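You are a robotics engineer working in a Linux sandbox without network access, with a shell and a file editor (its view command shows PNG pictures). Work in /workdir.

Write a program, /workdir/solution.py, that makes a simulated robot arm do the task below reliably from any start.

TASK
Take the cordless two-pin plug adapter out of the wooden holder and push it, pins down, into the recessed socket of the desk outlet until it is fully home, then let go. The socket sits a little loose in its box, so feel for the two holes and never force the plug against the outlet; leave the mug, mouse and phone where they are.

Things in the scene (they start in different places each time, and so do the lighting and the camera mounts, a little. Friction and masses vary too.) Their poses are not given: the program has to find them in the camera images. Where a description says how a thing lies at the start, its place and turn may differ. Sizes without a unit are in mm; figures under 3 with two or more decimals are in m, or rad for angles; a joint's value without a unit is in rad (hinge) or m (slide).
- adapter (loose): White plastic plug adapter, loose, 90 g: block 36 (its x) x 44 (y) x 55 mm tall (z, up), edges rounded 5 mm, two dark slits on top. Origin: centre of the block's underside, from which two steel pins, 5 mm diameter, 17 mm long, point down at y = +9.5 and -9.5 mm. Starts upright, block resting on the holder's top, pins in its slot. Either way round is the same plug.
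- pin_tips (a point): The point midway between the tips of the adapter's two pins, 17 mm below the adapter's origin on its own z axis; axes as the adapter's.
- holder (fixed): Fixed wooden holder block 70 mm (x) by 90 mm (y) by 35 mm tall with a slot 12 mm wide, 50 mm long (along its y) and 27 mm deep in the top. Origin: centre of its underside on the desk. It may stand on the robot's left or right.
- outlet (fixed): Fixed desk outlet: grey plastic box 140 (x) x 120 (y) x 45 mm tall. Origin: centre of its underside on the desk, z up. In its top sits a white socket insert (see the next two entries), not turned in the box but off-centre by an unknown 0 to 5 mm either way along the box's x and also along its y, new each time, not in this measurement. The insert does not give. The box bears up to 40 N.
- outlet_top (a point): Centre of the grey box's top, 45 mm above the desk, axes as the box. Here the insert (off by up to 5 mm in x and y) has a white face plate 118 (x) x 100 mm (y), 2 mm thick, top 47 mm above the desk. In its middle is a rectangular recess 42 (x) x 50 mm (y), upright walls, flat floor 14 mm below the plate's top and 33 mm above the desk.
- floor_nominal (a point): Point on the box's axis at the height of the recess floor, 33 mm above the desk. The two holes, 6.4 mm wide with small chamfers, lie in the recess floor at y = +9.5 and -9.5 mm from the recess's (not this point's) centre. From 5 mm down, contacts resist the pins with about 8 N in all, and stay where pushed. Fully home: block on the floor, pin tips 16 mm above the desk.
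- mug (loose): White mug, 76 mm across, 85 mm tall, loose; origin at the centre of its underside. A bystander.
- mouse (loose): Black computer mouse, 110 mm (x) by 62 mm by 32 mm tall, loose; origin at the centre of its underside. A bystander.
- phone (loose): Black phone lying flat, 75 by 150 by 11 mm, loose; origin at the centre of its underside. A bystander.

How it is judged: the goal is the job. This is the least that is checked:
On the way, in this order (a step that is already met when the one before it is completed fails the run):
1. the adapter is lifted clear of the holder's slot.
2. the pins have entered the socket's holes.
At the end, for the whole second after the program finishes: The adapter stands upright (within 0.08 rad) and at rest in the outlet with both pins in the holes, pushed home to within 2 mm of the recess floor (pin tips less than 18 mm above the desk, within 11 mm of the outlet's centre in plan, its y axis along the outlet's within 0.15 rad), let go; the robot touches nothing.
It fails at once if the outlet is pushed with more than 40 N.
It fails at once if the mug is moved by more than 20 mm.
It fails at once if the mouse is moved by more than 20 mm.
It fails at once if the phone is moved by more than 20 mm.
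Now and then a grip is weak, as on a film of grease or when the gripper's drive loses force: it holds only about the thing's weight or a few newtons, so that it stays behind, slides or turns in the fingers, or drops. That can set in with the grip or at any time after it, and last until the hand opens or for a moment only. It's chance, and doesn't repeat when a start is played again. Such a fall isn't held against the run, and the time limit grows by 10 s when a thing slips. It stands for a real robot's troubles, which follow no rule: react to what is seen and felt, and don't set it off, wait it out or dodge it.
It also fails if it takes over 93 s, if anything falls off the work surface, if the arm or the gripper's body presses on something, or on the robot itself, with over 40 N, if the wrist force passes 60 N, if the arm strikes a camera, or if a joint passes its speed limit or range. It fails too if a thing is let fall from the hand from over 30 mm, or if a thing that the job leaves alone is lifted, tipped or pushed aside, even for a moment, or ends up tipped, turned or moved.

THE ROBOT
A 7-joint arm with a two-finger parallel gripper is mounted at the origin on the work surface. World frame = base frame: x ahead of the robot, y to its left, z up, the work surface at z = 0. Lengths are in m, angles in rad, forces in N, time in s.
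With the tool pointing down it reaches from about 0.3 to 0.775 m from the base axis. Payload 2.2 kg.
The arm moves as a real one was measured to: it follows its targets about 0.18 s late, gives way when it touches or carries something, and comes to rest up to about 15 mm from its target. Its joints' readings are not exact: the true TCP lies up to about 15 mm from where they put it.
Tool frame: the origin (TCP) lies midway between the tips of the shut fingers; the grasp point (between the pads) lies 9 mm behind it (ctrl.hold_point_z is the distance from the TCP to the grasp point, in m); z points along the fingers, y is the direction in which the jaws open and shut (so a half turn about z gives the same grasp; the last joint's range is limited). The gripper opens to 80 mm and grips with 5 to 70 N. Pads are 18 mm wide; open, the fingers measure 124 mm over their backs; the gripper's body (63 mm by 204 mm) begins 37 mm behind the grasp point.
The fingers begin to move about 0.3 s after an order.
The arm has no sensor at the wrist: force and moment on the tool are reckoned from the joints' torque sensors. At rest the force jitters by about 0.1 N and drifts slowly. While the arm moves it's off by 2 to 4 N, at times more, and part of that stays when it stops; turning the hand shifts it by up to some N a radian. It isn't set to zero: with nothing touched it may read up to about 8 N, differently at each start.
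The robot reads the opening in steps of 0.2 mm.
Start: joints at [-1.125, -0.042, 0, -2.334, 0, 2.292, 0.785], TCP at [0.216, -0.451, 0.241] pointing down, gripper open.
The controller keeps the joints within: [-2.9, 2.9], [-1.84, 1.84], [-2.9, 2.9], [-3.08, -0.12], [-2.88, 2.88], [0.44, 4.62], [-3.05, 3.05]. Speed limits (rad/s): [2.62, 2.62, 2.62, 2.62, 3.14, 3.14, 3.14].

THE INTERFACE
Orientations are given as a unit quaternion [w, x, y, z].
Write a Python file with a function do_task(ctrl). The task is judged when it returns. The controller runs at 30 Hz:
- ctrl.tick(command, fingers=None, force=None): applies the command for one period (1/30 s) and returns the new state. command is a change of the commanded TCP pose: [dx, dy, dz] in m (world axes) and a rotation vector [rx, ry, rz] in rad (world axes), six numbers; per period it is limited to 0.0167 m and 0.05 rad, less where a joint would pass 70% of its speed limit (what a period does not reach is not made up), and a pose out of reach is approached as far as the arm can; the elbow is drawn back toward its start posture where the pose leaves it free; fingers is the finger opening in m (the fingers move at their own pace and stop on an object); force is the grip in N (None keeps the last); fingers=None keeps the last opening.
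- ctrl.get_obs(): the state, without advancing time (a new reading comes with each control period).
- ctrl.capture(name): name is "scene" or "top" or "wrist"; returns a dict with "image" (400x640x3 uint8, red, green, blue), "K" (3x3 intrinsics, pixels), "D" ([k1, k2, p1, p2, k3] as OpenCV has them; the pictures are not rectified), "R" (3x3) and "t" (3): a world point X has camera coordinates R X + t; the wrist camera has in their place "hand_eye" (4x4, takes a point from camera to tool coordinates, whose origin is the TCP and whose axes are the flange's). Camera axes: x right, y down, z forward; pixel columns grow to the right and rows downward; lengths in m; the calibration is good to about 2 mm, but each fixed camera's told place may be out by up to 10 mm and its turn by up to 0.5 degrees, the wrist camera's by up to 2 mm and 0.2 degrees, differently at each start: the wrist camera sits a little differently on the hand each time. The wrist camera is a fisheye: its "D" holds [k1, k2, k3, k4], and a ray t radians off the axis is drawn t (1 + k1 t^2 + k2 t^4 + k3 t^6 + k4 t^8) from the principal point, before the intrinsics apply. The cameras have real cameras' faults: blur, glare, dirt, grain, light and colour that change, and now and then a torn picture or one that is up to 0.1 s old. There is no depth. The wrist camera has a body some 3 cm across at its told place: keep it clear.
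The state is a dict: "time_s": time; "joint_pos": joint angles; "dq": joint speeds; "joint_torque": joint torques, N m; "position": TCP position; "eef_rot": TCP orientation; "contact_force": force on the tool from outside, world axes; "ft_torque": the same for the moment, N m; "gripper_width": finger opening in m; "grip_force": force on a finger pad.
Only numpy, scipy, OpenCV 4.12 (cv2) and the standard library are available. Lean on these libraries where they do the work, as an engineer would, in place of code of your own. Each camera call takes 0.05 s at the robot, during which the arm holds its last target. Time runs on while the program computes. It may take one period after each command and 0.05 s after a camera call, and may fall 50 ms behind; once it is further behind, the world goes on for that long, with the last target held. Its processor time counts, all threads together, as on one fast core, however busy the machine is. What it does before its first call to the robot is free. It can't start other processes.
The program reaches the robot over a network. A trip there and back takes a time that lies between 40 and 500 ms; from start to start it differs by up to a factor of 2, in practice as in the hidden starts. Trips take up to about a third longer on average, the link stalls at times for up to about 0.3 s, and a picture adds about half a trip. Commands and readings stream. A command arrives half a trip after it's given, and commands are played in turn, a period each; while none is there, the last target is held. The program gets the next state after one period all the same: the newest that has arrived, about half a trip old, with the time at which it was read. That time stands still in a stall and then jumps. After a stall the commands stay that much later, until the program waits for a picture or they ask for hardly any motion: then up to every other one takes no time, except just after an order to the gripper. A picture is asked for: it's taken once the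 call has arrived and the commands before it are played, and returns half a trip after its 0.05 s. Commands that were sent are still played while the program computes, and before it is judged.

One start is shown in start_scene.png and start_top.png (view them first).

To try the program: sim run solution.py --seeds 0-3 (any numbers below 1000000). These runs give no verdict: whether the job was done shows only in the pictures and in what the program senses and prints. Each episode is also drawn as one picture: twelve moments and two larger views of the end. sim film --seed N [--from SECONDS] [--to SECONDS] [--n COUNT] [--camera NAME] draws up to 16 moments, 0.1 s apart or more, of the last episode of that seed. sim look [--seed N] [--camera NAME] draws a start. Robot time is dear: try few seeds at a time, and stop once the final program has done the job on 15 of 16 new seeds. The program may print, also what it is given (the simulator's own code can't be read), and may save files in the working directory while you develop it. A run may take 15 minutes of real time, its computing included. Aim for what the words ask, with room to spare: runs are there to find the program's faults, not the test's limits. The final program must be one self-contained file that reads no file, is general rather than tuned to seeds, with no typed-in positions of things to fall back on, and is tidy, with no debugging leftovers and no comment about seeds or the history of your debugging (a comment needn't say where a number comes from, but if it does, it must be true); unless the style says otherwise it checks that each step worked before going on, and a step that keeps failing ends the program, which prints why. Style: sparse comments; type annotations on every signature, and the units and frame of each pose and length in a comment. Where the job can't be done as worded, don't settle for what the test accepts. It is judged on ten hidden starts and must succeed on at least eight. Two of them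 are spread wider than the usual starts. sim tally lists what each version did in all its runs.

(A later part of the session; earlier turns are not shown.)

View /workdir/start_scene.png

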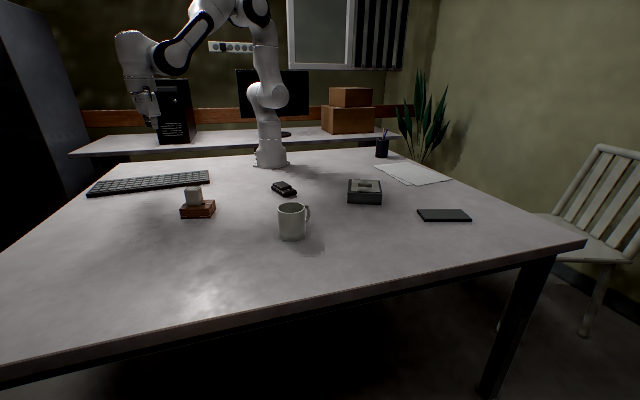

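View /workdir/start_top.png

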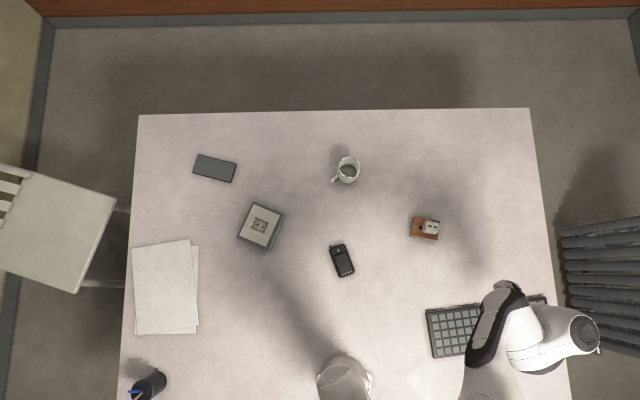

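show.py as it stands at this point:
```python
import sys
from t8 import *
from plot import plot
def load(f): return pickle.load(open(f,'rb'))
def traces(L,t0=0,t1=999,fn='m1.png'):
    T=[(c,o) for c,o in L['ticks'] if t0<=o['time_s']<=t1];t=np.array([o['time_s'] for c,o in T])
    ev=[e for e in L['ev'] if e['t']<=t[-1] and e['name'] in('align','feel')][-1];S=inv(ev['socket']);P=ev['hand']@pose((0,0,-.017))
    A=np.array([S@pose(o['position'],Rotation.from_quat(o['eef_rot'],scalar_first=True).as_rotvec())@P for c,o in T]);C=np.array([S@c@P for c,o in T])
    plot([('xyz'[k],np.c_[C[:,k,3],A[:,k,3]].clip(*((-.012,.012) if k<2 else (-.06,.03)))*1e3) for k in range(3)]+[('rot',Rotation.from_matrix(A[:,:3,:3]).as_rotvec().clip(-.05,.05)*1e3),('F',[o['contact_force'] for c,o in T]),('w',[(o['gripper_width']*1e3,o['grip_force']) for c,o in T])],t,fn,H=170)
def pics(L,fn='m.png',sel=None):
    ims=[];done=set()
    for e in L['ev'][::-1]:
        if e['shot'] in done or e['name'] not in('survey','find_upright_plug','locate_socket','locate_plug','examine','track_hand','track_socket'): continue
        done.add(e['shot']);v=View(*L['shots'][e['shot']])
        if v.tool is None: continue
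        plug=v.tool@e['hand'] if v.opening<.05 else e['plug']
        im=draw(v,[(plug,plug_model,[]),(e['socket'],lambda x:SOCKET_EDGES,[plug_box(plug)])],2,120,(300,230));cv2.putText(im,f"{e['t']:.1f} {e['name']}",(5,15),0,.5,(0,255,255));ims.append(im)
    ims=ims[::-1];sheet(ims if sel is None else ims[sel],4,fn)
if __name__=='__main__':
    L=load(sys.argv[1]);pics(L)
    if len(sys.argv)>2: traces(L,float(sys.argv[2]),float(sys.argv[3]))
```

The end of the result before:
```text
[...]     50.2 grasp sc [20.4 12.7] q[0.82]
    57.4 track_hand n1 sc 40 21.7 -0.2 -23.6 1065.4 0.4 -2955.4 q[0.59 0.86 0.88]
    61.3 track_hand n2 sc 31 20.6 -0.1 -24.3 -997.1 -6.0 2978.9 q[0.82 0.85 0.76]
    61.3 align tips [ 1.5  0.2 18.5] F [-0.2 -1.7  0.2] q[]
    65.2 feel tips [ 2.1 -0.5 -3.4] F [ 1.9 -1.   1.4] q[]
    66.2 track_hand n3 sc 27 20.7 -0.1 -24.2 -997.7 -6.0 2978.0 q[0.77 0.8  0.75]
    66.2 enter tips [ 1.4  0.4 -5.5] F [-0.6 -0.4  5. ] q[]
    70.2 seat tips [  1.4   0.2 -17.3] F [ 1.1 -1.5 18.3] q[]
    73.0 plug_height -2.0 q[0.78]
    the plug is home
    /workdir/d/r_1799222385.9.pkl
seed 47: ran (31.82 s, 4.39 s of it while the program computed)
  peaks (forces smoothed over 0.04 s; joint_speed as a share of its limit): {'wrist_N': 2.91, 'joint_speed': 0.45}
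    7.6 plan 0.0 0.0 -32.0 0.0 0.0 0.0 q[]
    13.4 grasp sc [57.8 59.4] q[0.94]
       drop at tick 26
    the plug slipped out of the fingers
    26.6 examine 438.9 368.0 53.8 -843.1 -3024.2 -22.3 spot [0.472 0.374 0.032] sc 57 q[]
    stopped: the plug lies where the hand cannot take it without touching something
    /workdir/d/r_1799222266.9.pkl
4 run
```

```bash
cd /workdir; cat > t21.py <<'E'
exec(open('show.py').read().split("if __name__")[0]);exec(open('part1.py').read()+open('part2.py').read()+open('part3.py').read())
ims=[]
for f in ('d/r_1799222295.5.pkl','d/r_1799222266.9.pkl'):
  L=load(f);e=[e for e in L['ev'] if e['name']=='examine'][-1]
  v=View(*L['shots'][e['shot']]);ims.append(v.shot['image'][...,::-1].copy())
  t=[s for s in L['shots'] if s[1] is None][-1];ims.append(t[0]['image'][...,::-1].copy())
  print(e['mug'],e['socket'][:3,3],e['holder'][:3,3],np.round(e['plug'],3))
sheet(ims,2)
E
OMP_NUM_THREADS=1 python t21.py
```

View /workdir/m.png

```text
[0.69 0.01 0.09] [ 0.46 -0.24  0.04] [0.42 0.25 0.03] [[ 0.01 -0.22 -0.98  0.41]
 [ 0.   -0.98  0.22 -0.12]
 [-1.   -0.   -0.01  0.02]
 [ 0.    0.    0.    1.  ]]
[ 0.74 -0.04  0.09] [ 0.67 -0.18  0.03] [0.55 0.32 0.04] [[-0.86  0.52  0.    0.44]
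 [ 0.52  0.86  0.01  0.37]
 [ 0.01  0.01 -1.    0.05]
 [ 0.    0.    0.    1.  ]]
```

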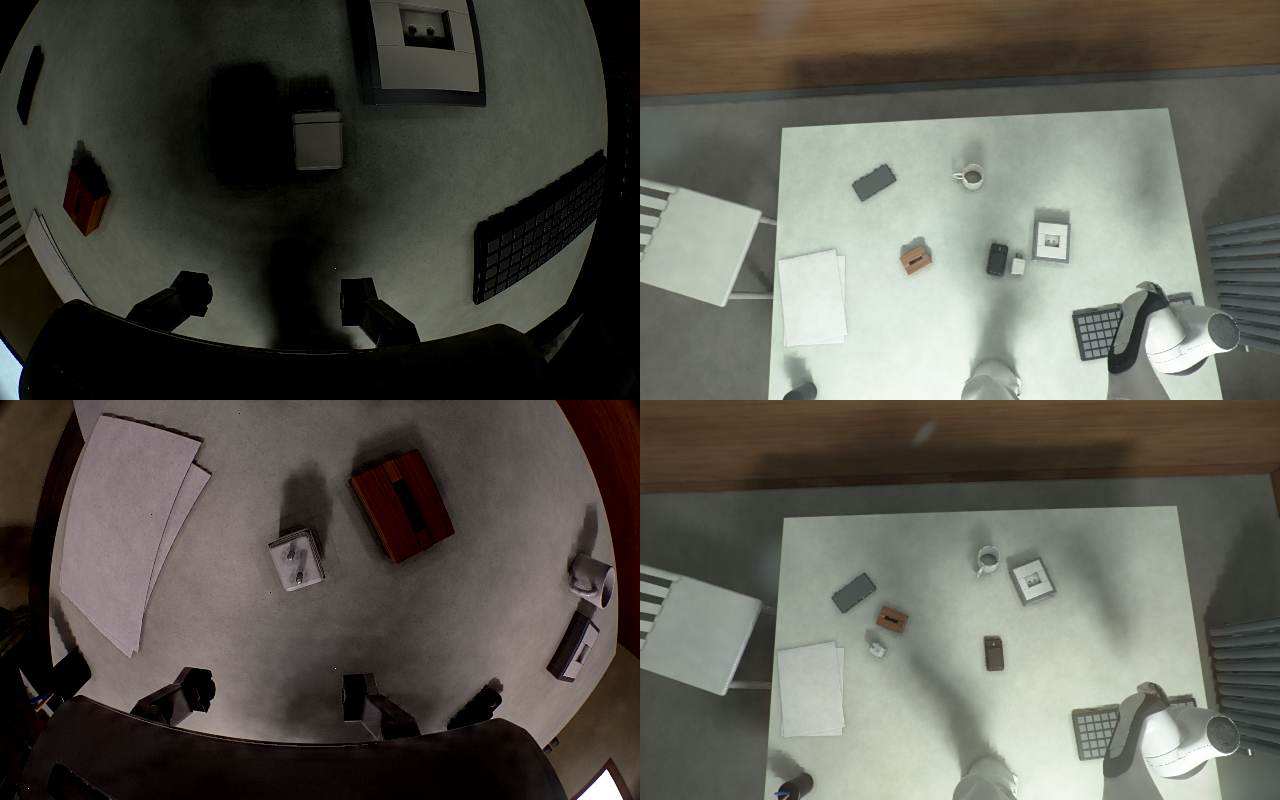

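```bash
cd /workdir; (cat part1.py; echo; cat part2.py; echo; cat part3.py) > solution.py; python - <<'E'
import ast,re
s=open('solution.py').read()
s=re.sub(r'\n{4,}','\n\n\n',s);open('solution.py','w').write(s)
t=ast.parse(s)
for n in ast.walk(t):
    if isinstance(n,ast.FunctionDef):
        if n.returns is None or any(a.annotation is None and a.arg!='self' for a in n.args.args+n.args.kwonlyargs): print('annot',n.name)
    if isinstance(n,ast.Lambda): pass
names=set(re.findall(r'[A-Za-z_]\w+',s))
for w in sorted(names):
    if len(re.findall(r'\b'+w+r'\b',s))==1 and (w.isupper() or any(isinstance(n,(ast.FunctionDef,ast.ClassDef)) and n.name==w for n in ast.walk(t)) or 'self.'+w in s): print('once',w)
for i,l in enumerate(s.split('\n'),1):
    if len(l)>100: print(i,len(l),l)
print(s.count('\n'))
E
python -m pyflakes solution.py 2>&1 | head; grep -n -i -e seed -e debug -e 'open(' solution.py; grep -n -B3 -e '^# -----' solution.py | head -40
```

```text
once BORDER_REPLICATE
once INTER_CUBIC
once INTER_LINEAR
once MORPH_GRADIENT
once came
once do_task
once find
once like
161 102     def add(middle: Array, axis: int, reach: float, out: Array, contrast: int, weight: Array) -> None:
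295 102     """Pixel, normal, strength and contrast sign of the best edge within reach (px) of each sample."""
318 102     spread is the doubt in the guess along and about the world's axes (m, rad); reaches are the search
510 101 # The arm acts like springs at the tool (N/m, N m/rad) and joints (N m/rad), with dry friction (N m).
674 102         """Move (m/s), then correct for up to patience (s) until the point is within tolerance (m)."""
762 102     """Opening (m) for a grasp (plug frame); less for a fallen plug, which may lie close to things."""
818 101         return [(self.socket, np.array([-0.07, -0.06, -0.05]), np.array([0.07, 0.06, RECESS_DEPTH])),
959 101         allowed = (from_holder > 0.012) & (norm(grid - last, axis=-1) < 0.35) & (grid[..., 0] > NEAR)
1089 102             if abs(width + expected - 2 * PLUG_HALF[:2].sum()) < 0.001 and abs(self.held[2, 2]) < 0.3:
1168 101             self.arm.settle(self.socket @ raised(target, height) @ inv(self.hand), 0.002, speed, 1.0)
1184 101         """Lower the pins, and rub them lightly round on the floor until they drop into the holes."""
1255 101             plugs, scores = search_plug(view, guesses, [0, 0, 0.0004, 0, 0, 0], (1.6, 1), screens, 3)
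1311
38-    """A step that cannot be completed."""
39-
40-
41:# ---------------------------------------------------------------- geometry
--
123-CENTRE = pose((0, 0, PLUG_HALF[2]))  # middle of the block, plug frame
124-
125-
126:# ---------------------------------------------------------------- edge models
--
220-    return plug @ CENTRE, -PLUG_HALF - 0.0005, PLUG_HALF + 0.0005
221-
222-
223:# ---------------------------------------------------------------- pictures
--
501-    return grid[np.unravel_index(((rim - inside) * (grid[..., 0] > NEAR)).argmax(), rim.shape)]
502-
503-
504:# ---------------------------------------------------------------- the arm
--
716-                break
717-
718-
719:# ---------------------------------------------------------------- the job
```

```bash
cd /workdir; python - <<'E'
s=open('solution.py').read()
for a,b in [
('contrast: int, weight: Array) -> None:','contrast: int,\n            weight: Array) -> None:'),
('"""Pixel, normal, strength and contrast sign of the best edge within reach (px) of each sample."""','"""Pixel, normal, strength and contrast of the best edge within reach (px) of each sample."""'),
('''(m, rad); reaches are the search
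    ranges (px) of the passes. A seventh unknown is how far bright areas bleed into dark ones (px).''','''(m, rad); reaches are the
    passes' search ranges (px). A seventh unknown is how far bright areas bleed into dark ones (px).'''),
('joints (N m/rad), with dry friction (N m).','joints (N m/rad), with friction (N m).'),
('Move (m/s), then correct for up to patience (s) until the point is within tolerance (m).','Move (m/s), then correct for up to patience (s) until the point is in tolerance (m).'),
('less for a fallen plug, which may lie close to things.','less for a fallen plug, which may lie near things.'),
('''        return [(self.socket, np.array([-0.07, -0.06, -0.05]), np.array([0.07, 0.06, RECESS_DEPTH])),
                (self.holder, np.array([-0.035, -0.045, -0.05]), np.array([0.035, 0.045, -0.002]))]''','''        outlet = np.array([(-0.07, -0.06, -0.05), (0.07, 0.06, RECESS_DEPTH)])  # m, socket frame
        holder = np.array([(-0.035, -0.045, -0.05), (0.035, 0.045, -0.002)])  # m, its top's frame
        return [(self.socket, *outlet), (self.holder, *holder)]'''),
('''        allowed = (from_holder > 0.012) & (norm(grid - last, axis=-1) < 0.35) & (grid[..., 0] > NEAR)
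''','''        close = norm(grid - last, axis=-1) < 0.35
        allowed = close & (from_holder > 0.012) & (grid[..., 0] > NEAR)
'''),
('''            if abs(width + expected - 2 * PLUG_HALF[:2].sum()) < 0.001 and abs(self.held[2, 2]) < 0.3:
''','''            other_width = 2 * PLUG_HALF[:2].sum() - expected
            if abs(width - other_width) < 0.001 and abs(self.held[2, 2]) < 0.3:
'''),
('''            self.arm.settle(self.socket @ raised(target, height) @ inv(self.hand), 0.002, speed, 1.0)
''','''            goal = self.socket @ raised(target, height) @ inv(self.hand)
            self.arm.settle(goal, 0.002, speed, 1.0)
'''),
('Lower the pins, and rub them lightly round on the floor until they drop into the holes.','Lower the pins and rub them lightly round on the floor until they drop into the holes.'),
('[0, 0, 0.0004, 0, 0, 0], (1.6, 1), screens, 3)','[0, 0, 0.0004, 0, 0, 0], (1.6, 1),\n                                        screens, 3)'),
]:
    assert s.count(a)==1,a
    s=s.replace(a,b)
open('solution.py','w').write(s)
E
awk 'length>100' solution.py; md5sum solution.py; sim run solution.py --seeds 100-103
```

```text
d8c2ff4f187d6afb9ae3611af6781160  solution.py
seed 100: ran (32.54 s, 1.52 s of it while the program computed)
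  peaks (forces smoothed over 0.04 s; joint_speed as a share of its limit): {'wrist_N': 16.59, 'joint_speed': 0.44}
  printed:
    the plug is home
seed 101: ran (33.12 s, 1.51 s of it while the program computed)
  peaks (forces smoothed over 0.04 s; joint_speed as a share of its limit): {'wrist_N': 17.59, 'joint_speed': 0.36}
  printed:
    the plug is home
seed 102: ran (34.2 s, 1.48 s of it while the program computed)
  peaks (forces smoothed over 0.04 s; joint_speed as a share of its limit): {'wrist_N': 17.34, 'joint_speed': 0.37}
  printed:
    the plug is home
seed 103: ran (33.48 s, 1.46 s of it while the program computed)
  peaks (forces smoothed over 0.04 s; joint_speed as a share of its limit): {'wrist_N': 16.25, 'joint_speed': 0.36}
  printed:
    the plug is home
seed 100 drawn, picture: /workdir/pics/film_52_100.png
seed 101 drawn, picture: /workdir/pics/film_52_101.png
seed 102 drawn, picture: /workdir/pics/film_52_102.png
seed 103 drawn, picture: /workdir/pics/film_52_103.png
4 run
```

View /workdir/pics/film_52_100.png

```bash
cd /workdir; sim run solution.py --seeds 104-109
```

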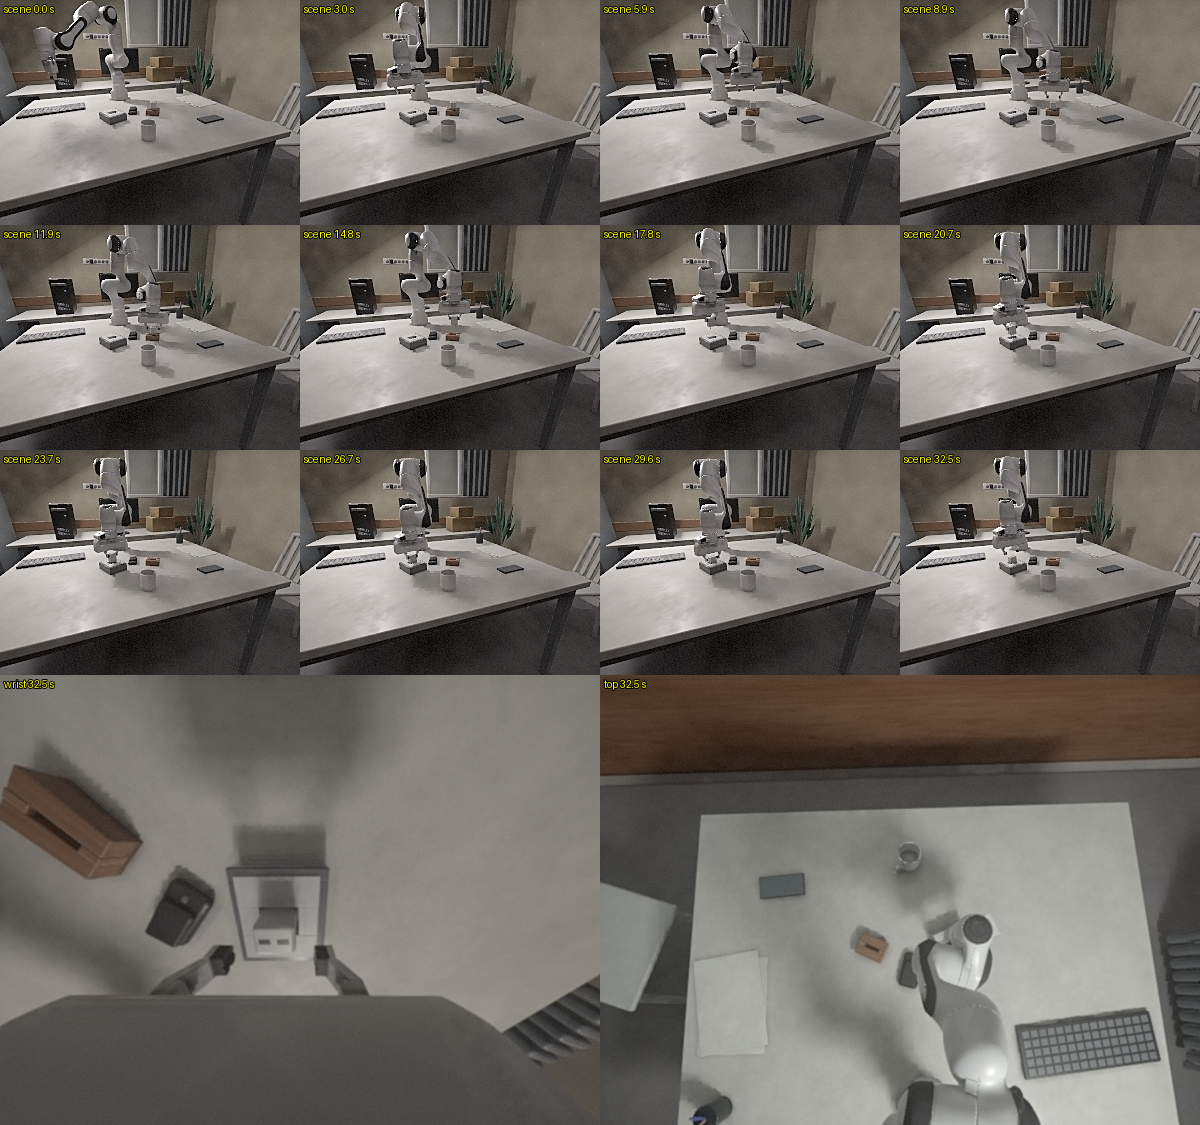

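```text
seed 104: ran (32.34 s, 1.46 s of it while the program computed)
  peaks (forces smoothed over 0.04 s; joint_speed as a share of its limit): {'wrist_N': 17.06, 'joint_speed': 0.36}
  printed:
    the plug is home
seed 105: ran (32.99 s, 1.49 s of it while the program computed)
  peaks (forces smoothed over 0.04 s; joint_speed as a share of its limit): {'wrist_N': 16.77, 'joint_speed': 0.27}
  printed:
    the plug is home
seed 106: ran (36.95 s, 1.47 s of it while the program computed)
  peaks (forces smoothed over 0.04 s; joint_speed as a share of its limit): {'wrist_N': 16.53, 'joint_speed': 0.33}
  printed:
    the plug is home
seed 107: ran (30.33 s, 1.48 s of it while the program computed)
  peaks (forces smoothed over 0.04 s; joint_speed as a share of its limit): {'wrist_N': 17.82, 'joint_speed': 0.39}
  printed:
    the plug is home
seed 108: ran (30.32 s, 1.38 s of it while the program computed)
  peaks (forces smoothed over 0.04 s; joint_speed as a share of its limit): {'wrist_N': 16.3, 'joint_speed': 0.46}
  printed:
    the plug is home
seed 109: ran (32.49 s, 1.42 s of it while the program computed)
  peaks (forces smoothed over 0.04 s; joint_speed as a share of its limit): {'wrist_N': 15.78, 'joint_speed': 0.25}
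  printed:
    the plug is home
seed 104 drawn, picture: /workdir/pics/film_58_104.png
seed 105 drawn, picture: /workdir/pics/film_58_105.png
seed 106 drawn, picture: /workdir/pics/film_58_106.png
seed 107 drawn, picture: /workdir/pics/film_58_107.png
seed 108 drawn, picture: /workdir/pics/film_58_108.png
seed 109 drawn, picture: /workdir/pics/film_58_109.png
6 run
```

```bash
cd /workdir; sim run solution.py --seeds 110-115 | grep -v drawn; python - <<'E'
import cv2,glob,numpy as np
ims=[]
for s in range(100,116):
    im=cv2.imread(sorted(glob.glob(f'pics/film_*_{s}.png'))[-1])[675:,:600][130:350,170:400].astype(np.float32)
    im=np.clip(im*220/np.percentile(im,99),0,255).astype(np.uint8)
    im=cv2.resize(im,None,fx=1.6,fy=1.6,interpolation=cv2.INTER_CUBIC);cv2.putText(im,str(s),(5,20),0,.7,(0,255,255),2);ims.append(im)
cv2.imwrite('m.png',np.vstack([np.hstack(ims[i:i+4]) for i in range(0,16,4)]))
E
```

View /workdir/m.png

```text
seed 110: ran (35.69 s, 1.38 s of it while the program computed)
  peaks (forces smoothed over 0.04 s; joint_speed as a share of its limit): {'wrist_N': 16.18, 'joint_speed': 0.28}
  printed:
    the grip is weak: gripping again
    the plug is home
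seed 111: ran (36.51 s, 1.49 s of it while the program computed)
  peaks (forces smoothed over 0.04 s; joint_speed as a share of its limit): {'wrist_N': 16.58, 'joint_speed': 0.41}
  printed:
    the grip is weak: gripping again
    the plug is home
seed 112: ran (34.84 s, 1.74 s of it while the program computed)
  peaks (forces smoothed over 0.04 s; joint_speed as a share of its limit): {'wrist_N': 17.21, 'joint_speed': 0.35}
  printed:
    the grip has gone weak: gripping again
    the plug is home
seed 113: ran (31.96 s, 1.53 s of it while the program computed)
  peaks (forces smoothed over 0.04 s; joint_speed as a share of its limit): {'wrist_N': 16.92, 'joint_speed': 0.23}
  printed:
    the plug is home
seed 114: ran (31.23 s, 1.48 s of it while the program computed)
  peaks (forces smoothed over 0.04 s; joint_speed as a share of its limit): {'wrist_N': 17.3, 'joint_speed': 0.33}
  printed:
    the plug is home
seed 115: ran (33.02 s, 1.46 s of it while the program computed)
  peaks (forces smoothed over 0.04 s; joint_speed as a share of its limit): {'wrist_N': 16.53, 'joint_speed': 0.41}
  printed:
    the plug is home
6 run
```

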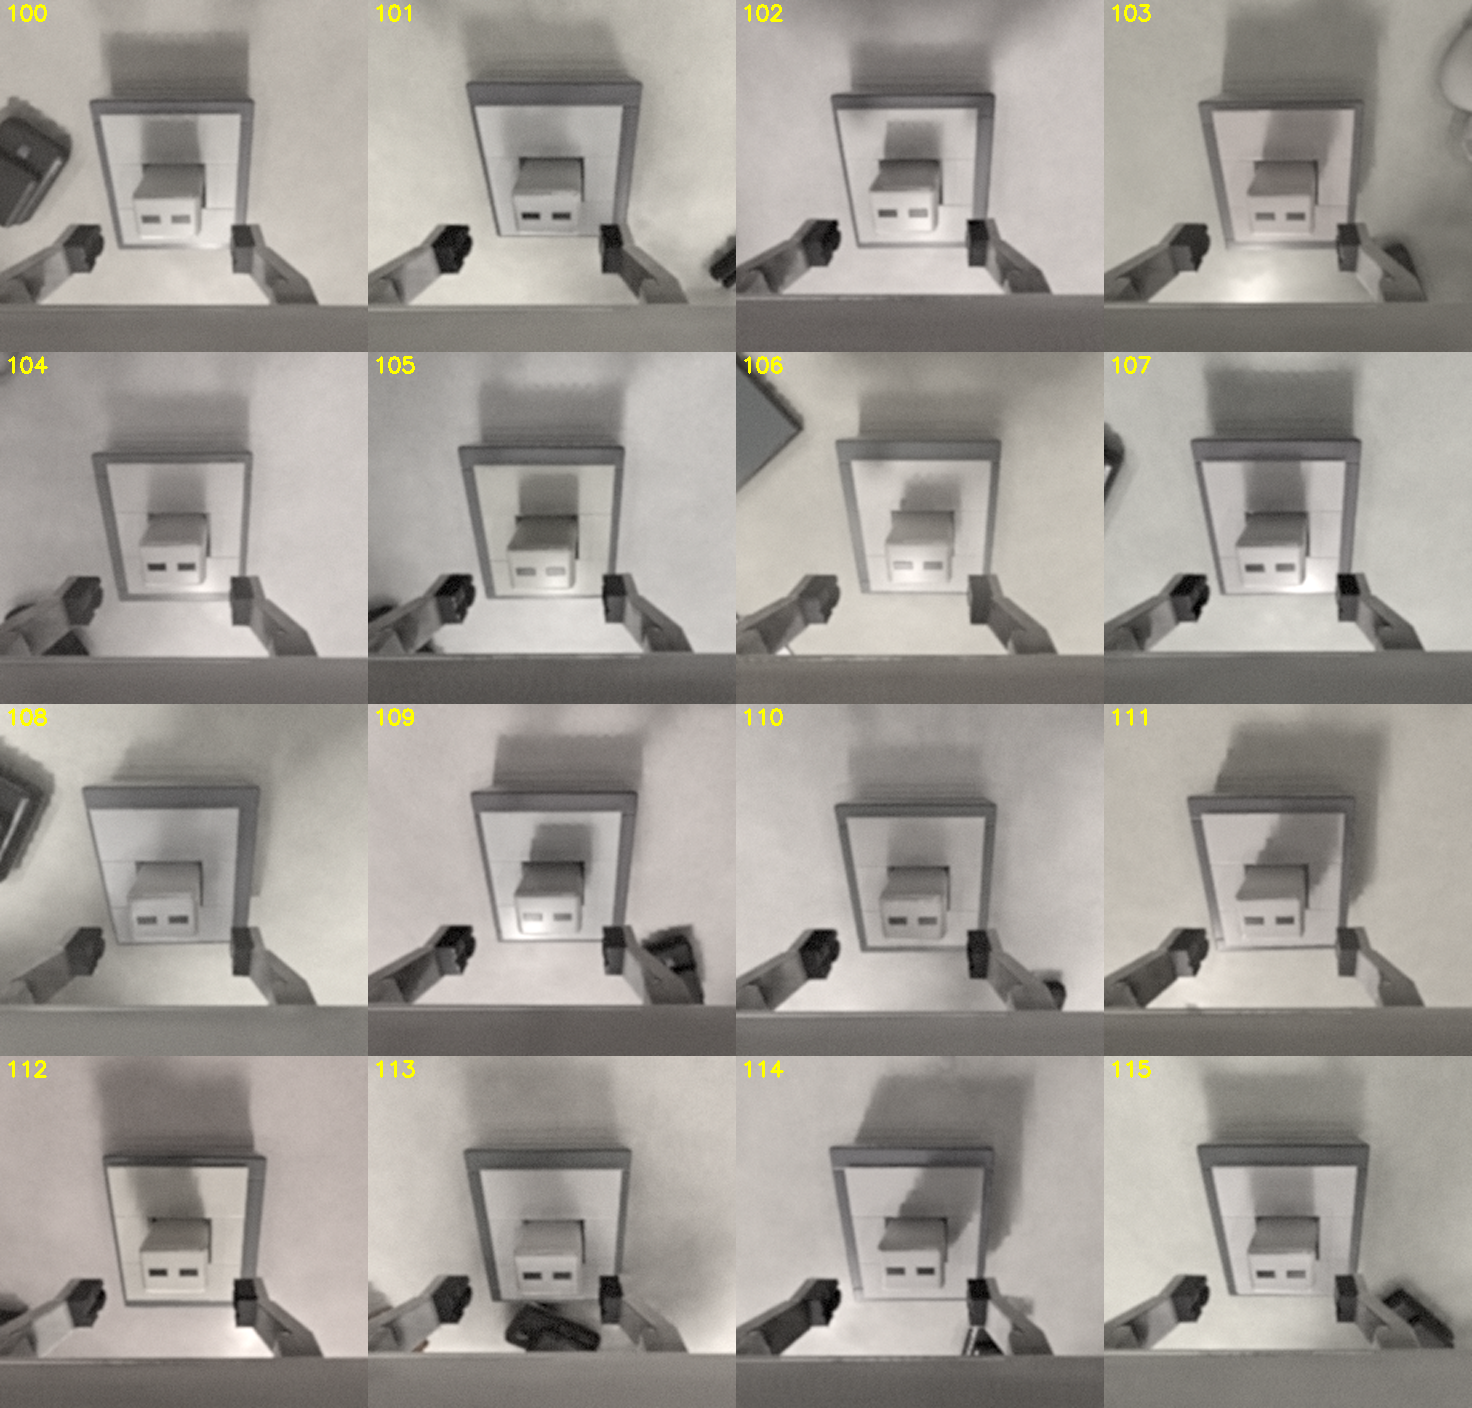

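```bash
cd /workdir; sim tally | tail -40; md5sum solution.py
```

```text
versions 1-4: 9 runs
version 5, dev.py: 8 runs, on seeds 6-13; peak wrist force 18 N, highest fall 0 mm, largest shift of a thing to be left alone 0 mm
version 6, dev.py: 2 runs, on seeds 8,12; peak wrist force 17 N, highest fall 0 mm, largest shift of a thing to be left alone 0 mm
version 7, dev.py: 4 runs, on seeds 20-23; peak wrist force 17 N, highest fall 70 mm, largest shift of a thing to be left alone 0 mm
version 8, dev.py: 4 runs, on seeds 22-25; peak wrist force 19 N, highest fall 85 mm, largest shift of a thing to be left alone 0 mm
version 9, dev.py: 6 runs, on seeds 26-31; peak wrist force 19 N, highest fall 52 mm, largest shift of a thing to be left alone 0 mm
version 10, dev.py: 1 runs, on seeds 32; peak wrist force 18 N, highest fall 0 mm, largest shift of a thing to be left alone 0 mm
version 11, dev.py: 1 runs, on seeds 33; peak wrist force 18 N, highest fall 0 mm, largest shift of a thing to be left alone 0 mm
version 12, dev.py: 2 runs, on seeds 34-35; peak wrist force 16 N, highest fall 32 mm, largest shift of a thing to be left alone 0 mm
version 13, dev.py: 3 runs, on seeds 36-38; peak wrist force 18 N, highest fall 66 mm, largest shift of a thing to be left alone 0 mm
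version 14, dev.py: 4 runs, on seeds 40-43; peak wrist force 18 N, highest fall 64 mm, largest shift of a thing to be left alone 0 mm
version 15, dev.py: 4 runs, on seeds 44-47; peak wrist force 17 N, highest fall 80 mm, largest shift of a thing to be left alone 0 mm
version 16, solution.py as it stands: 16 runs, on seeds 100-115; peak wrist force 18 N, highest fall 0 mm, largest shift of a thing to be left alone 0 mm
d8c2ff4f187d6afb9ae3611af6781160  solution.py
```

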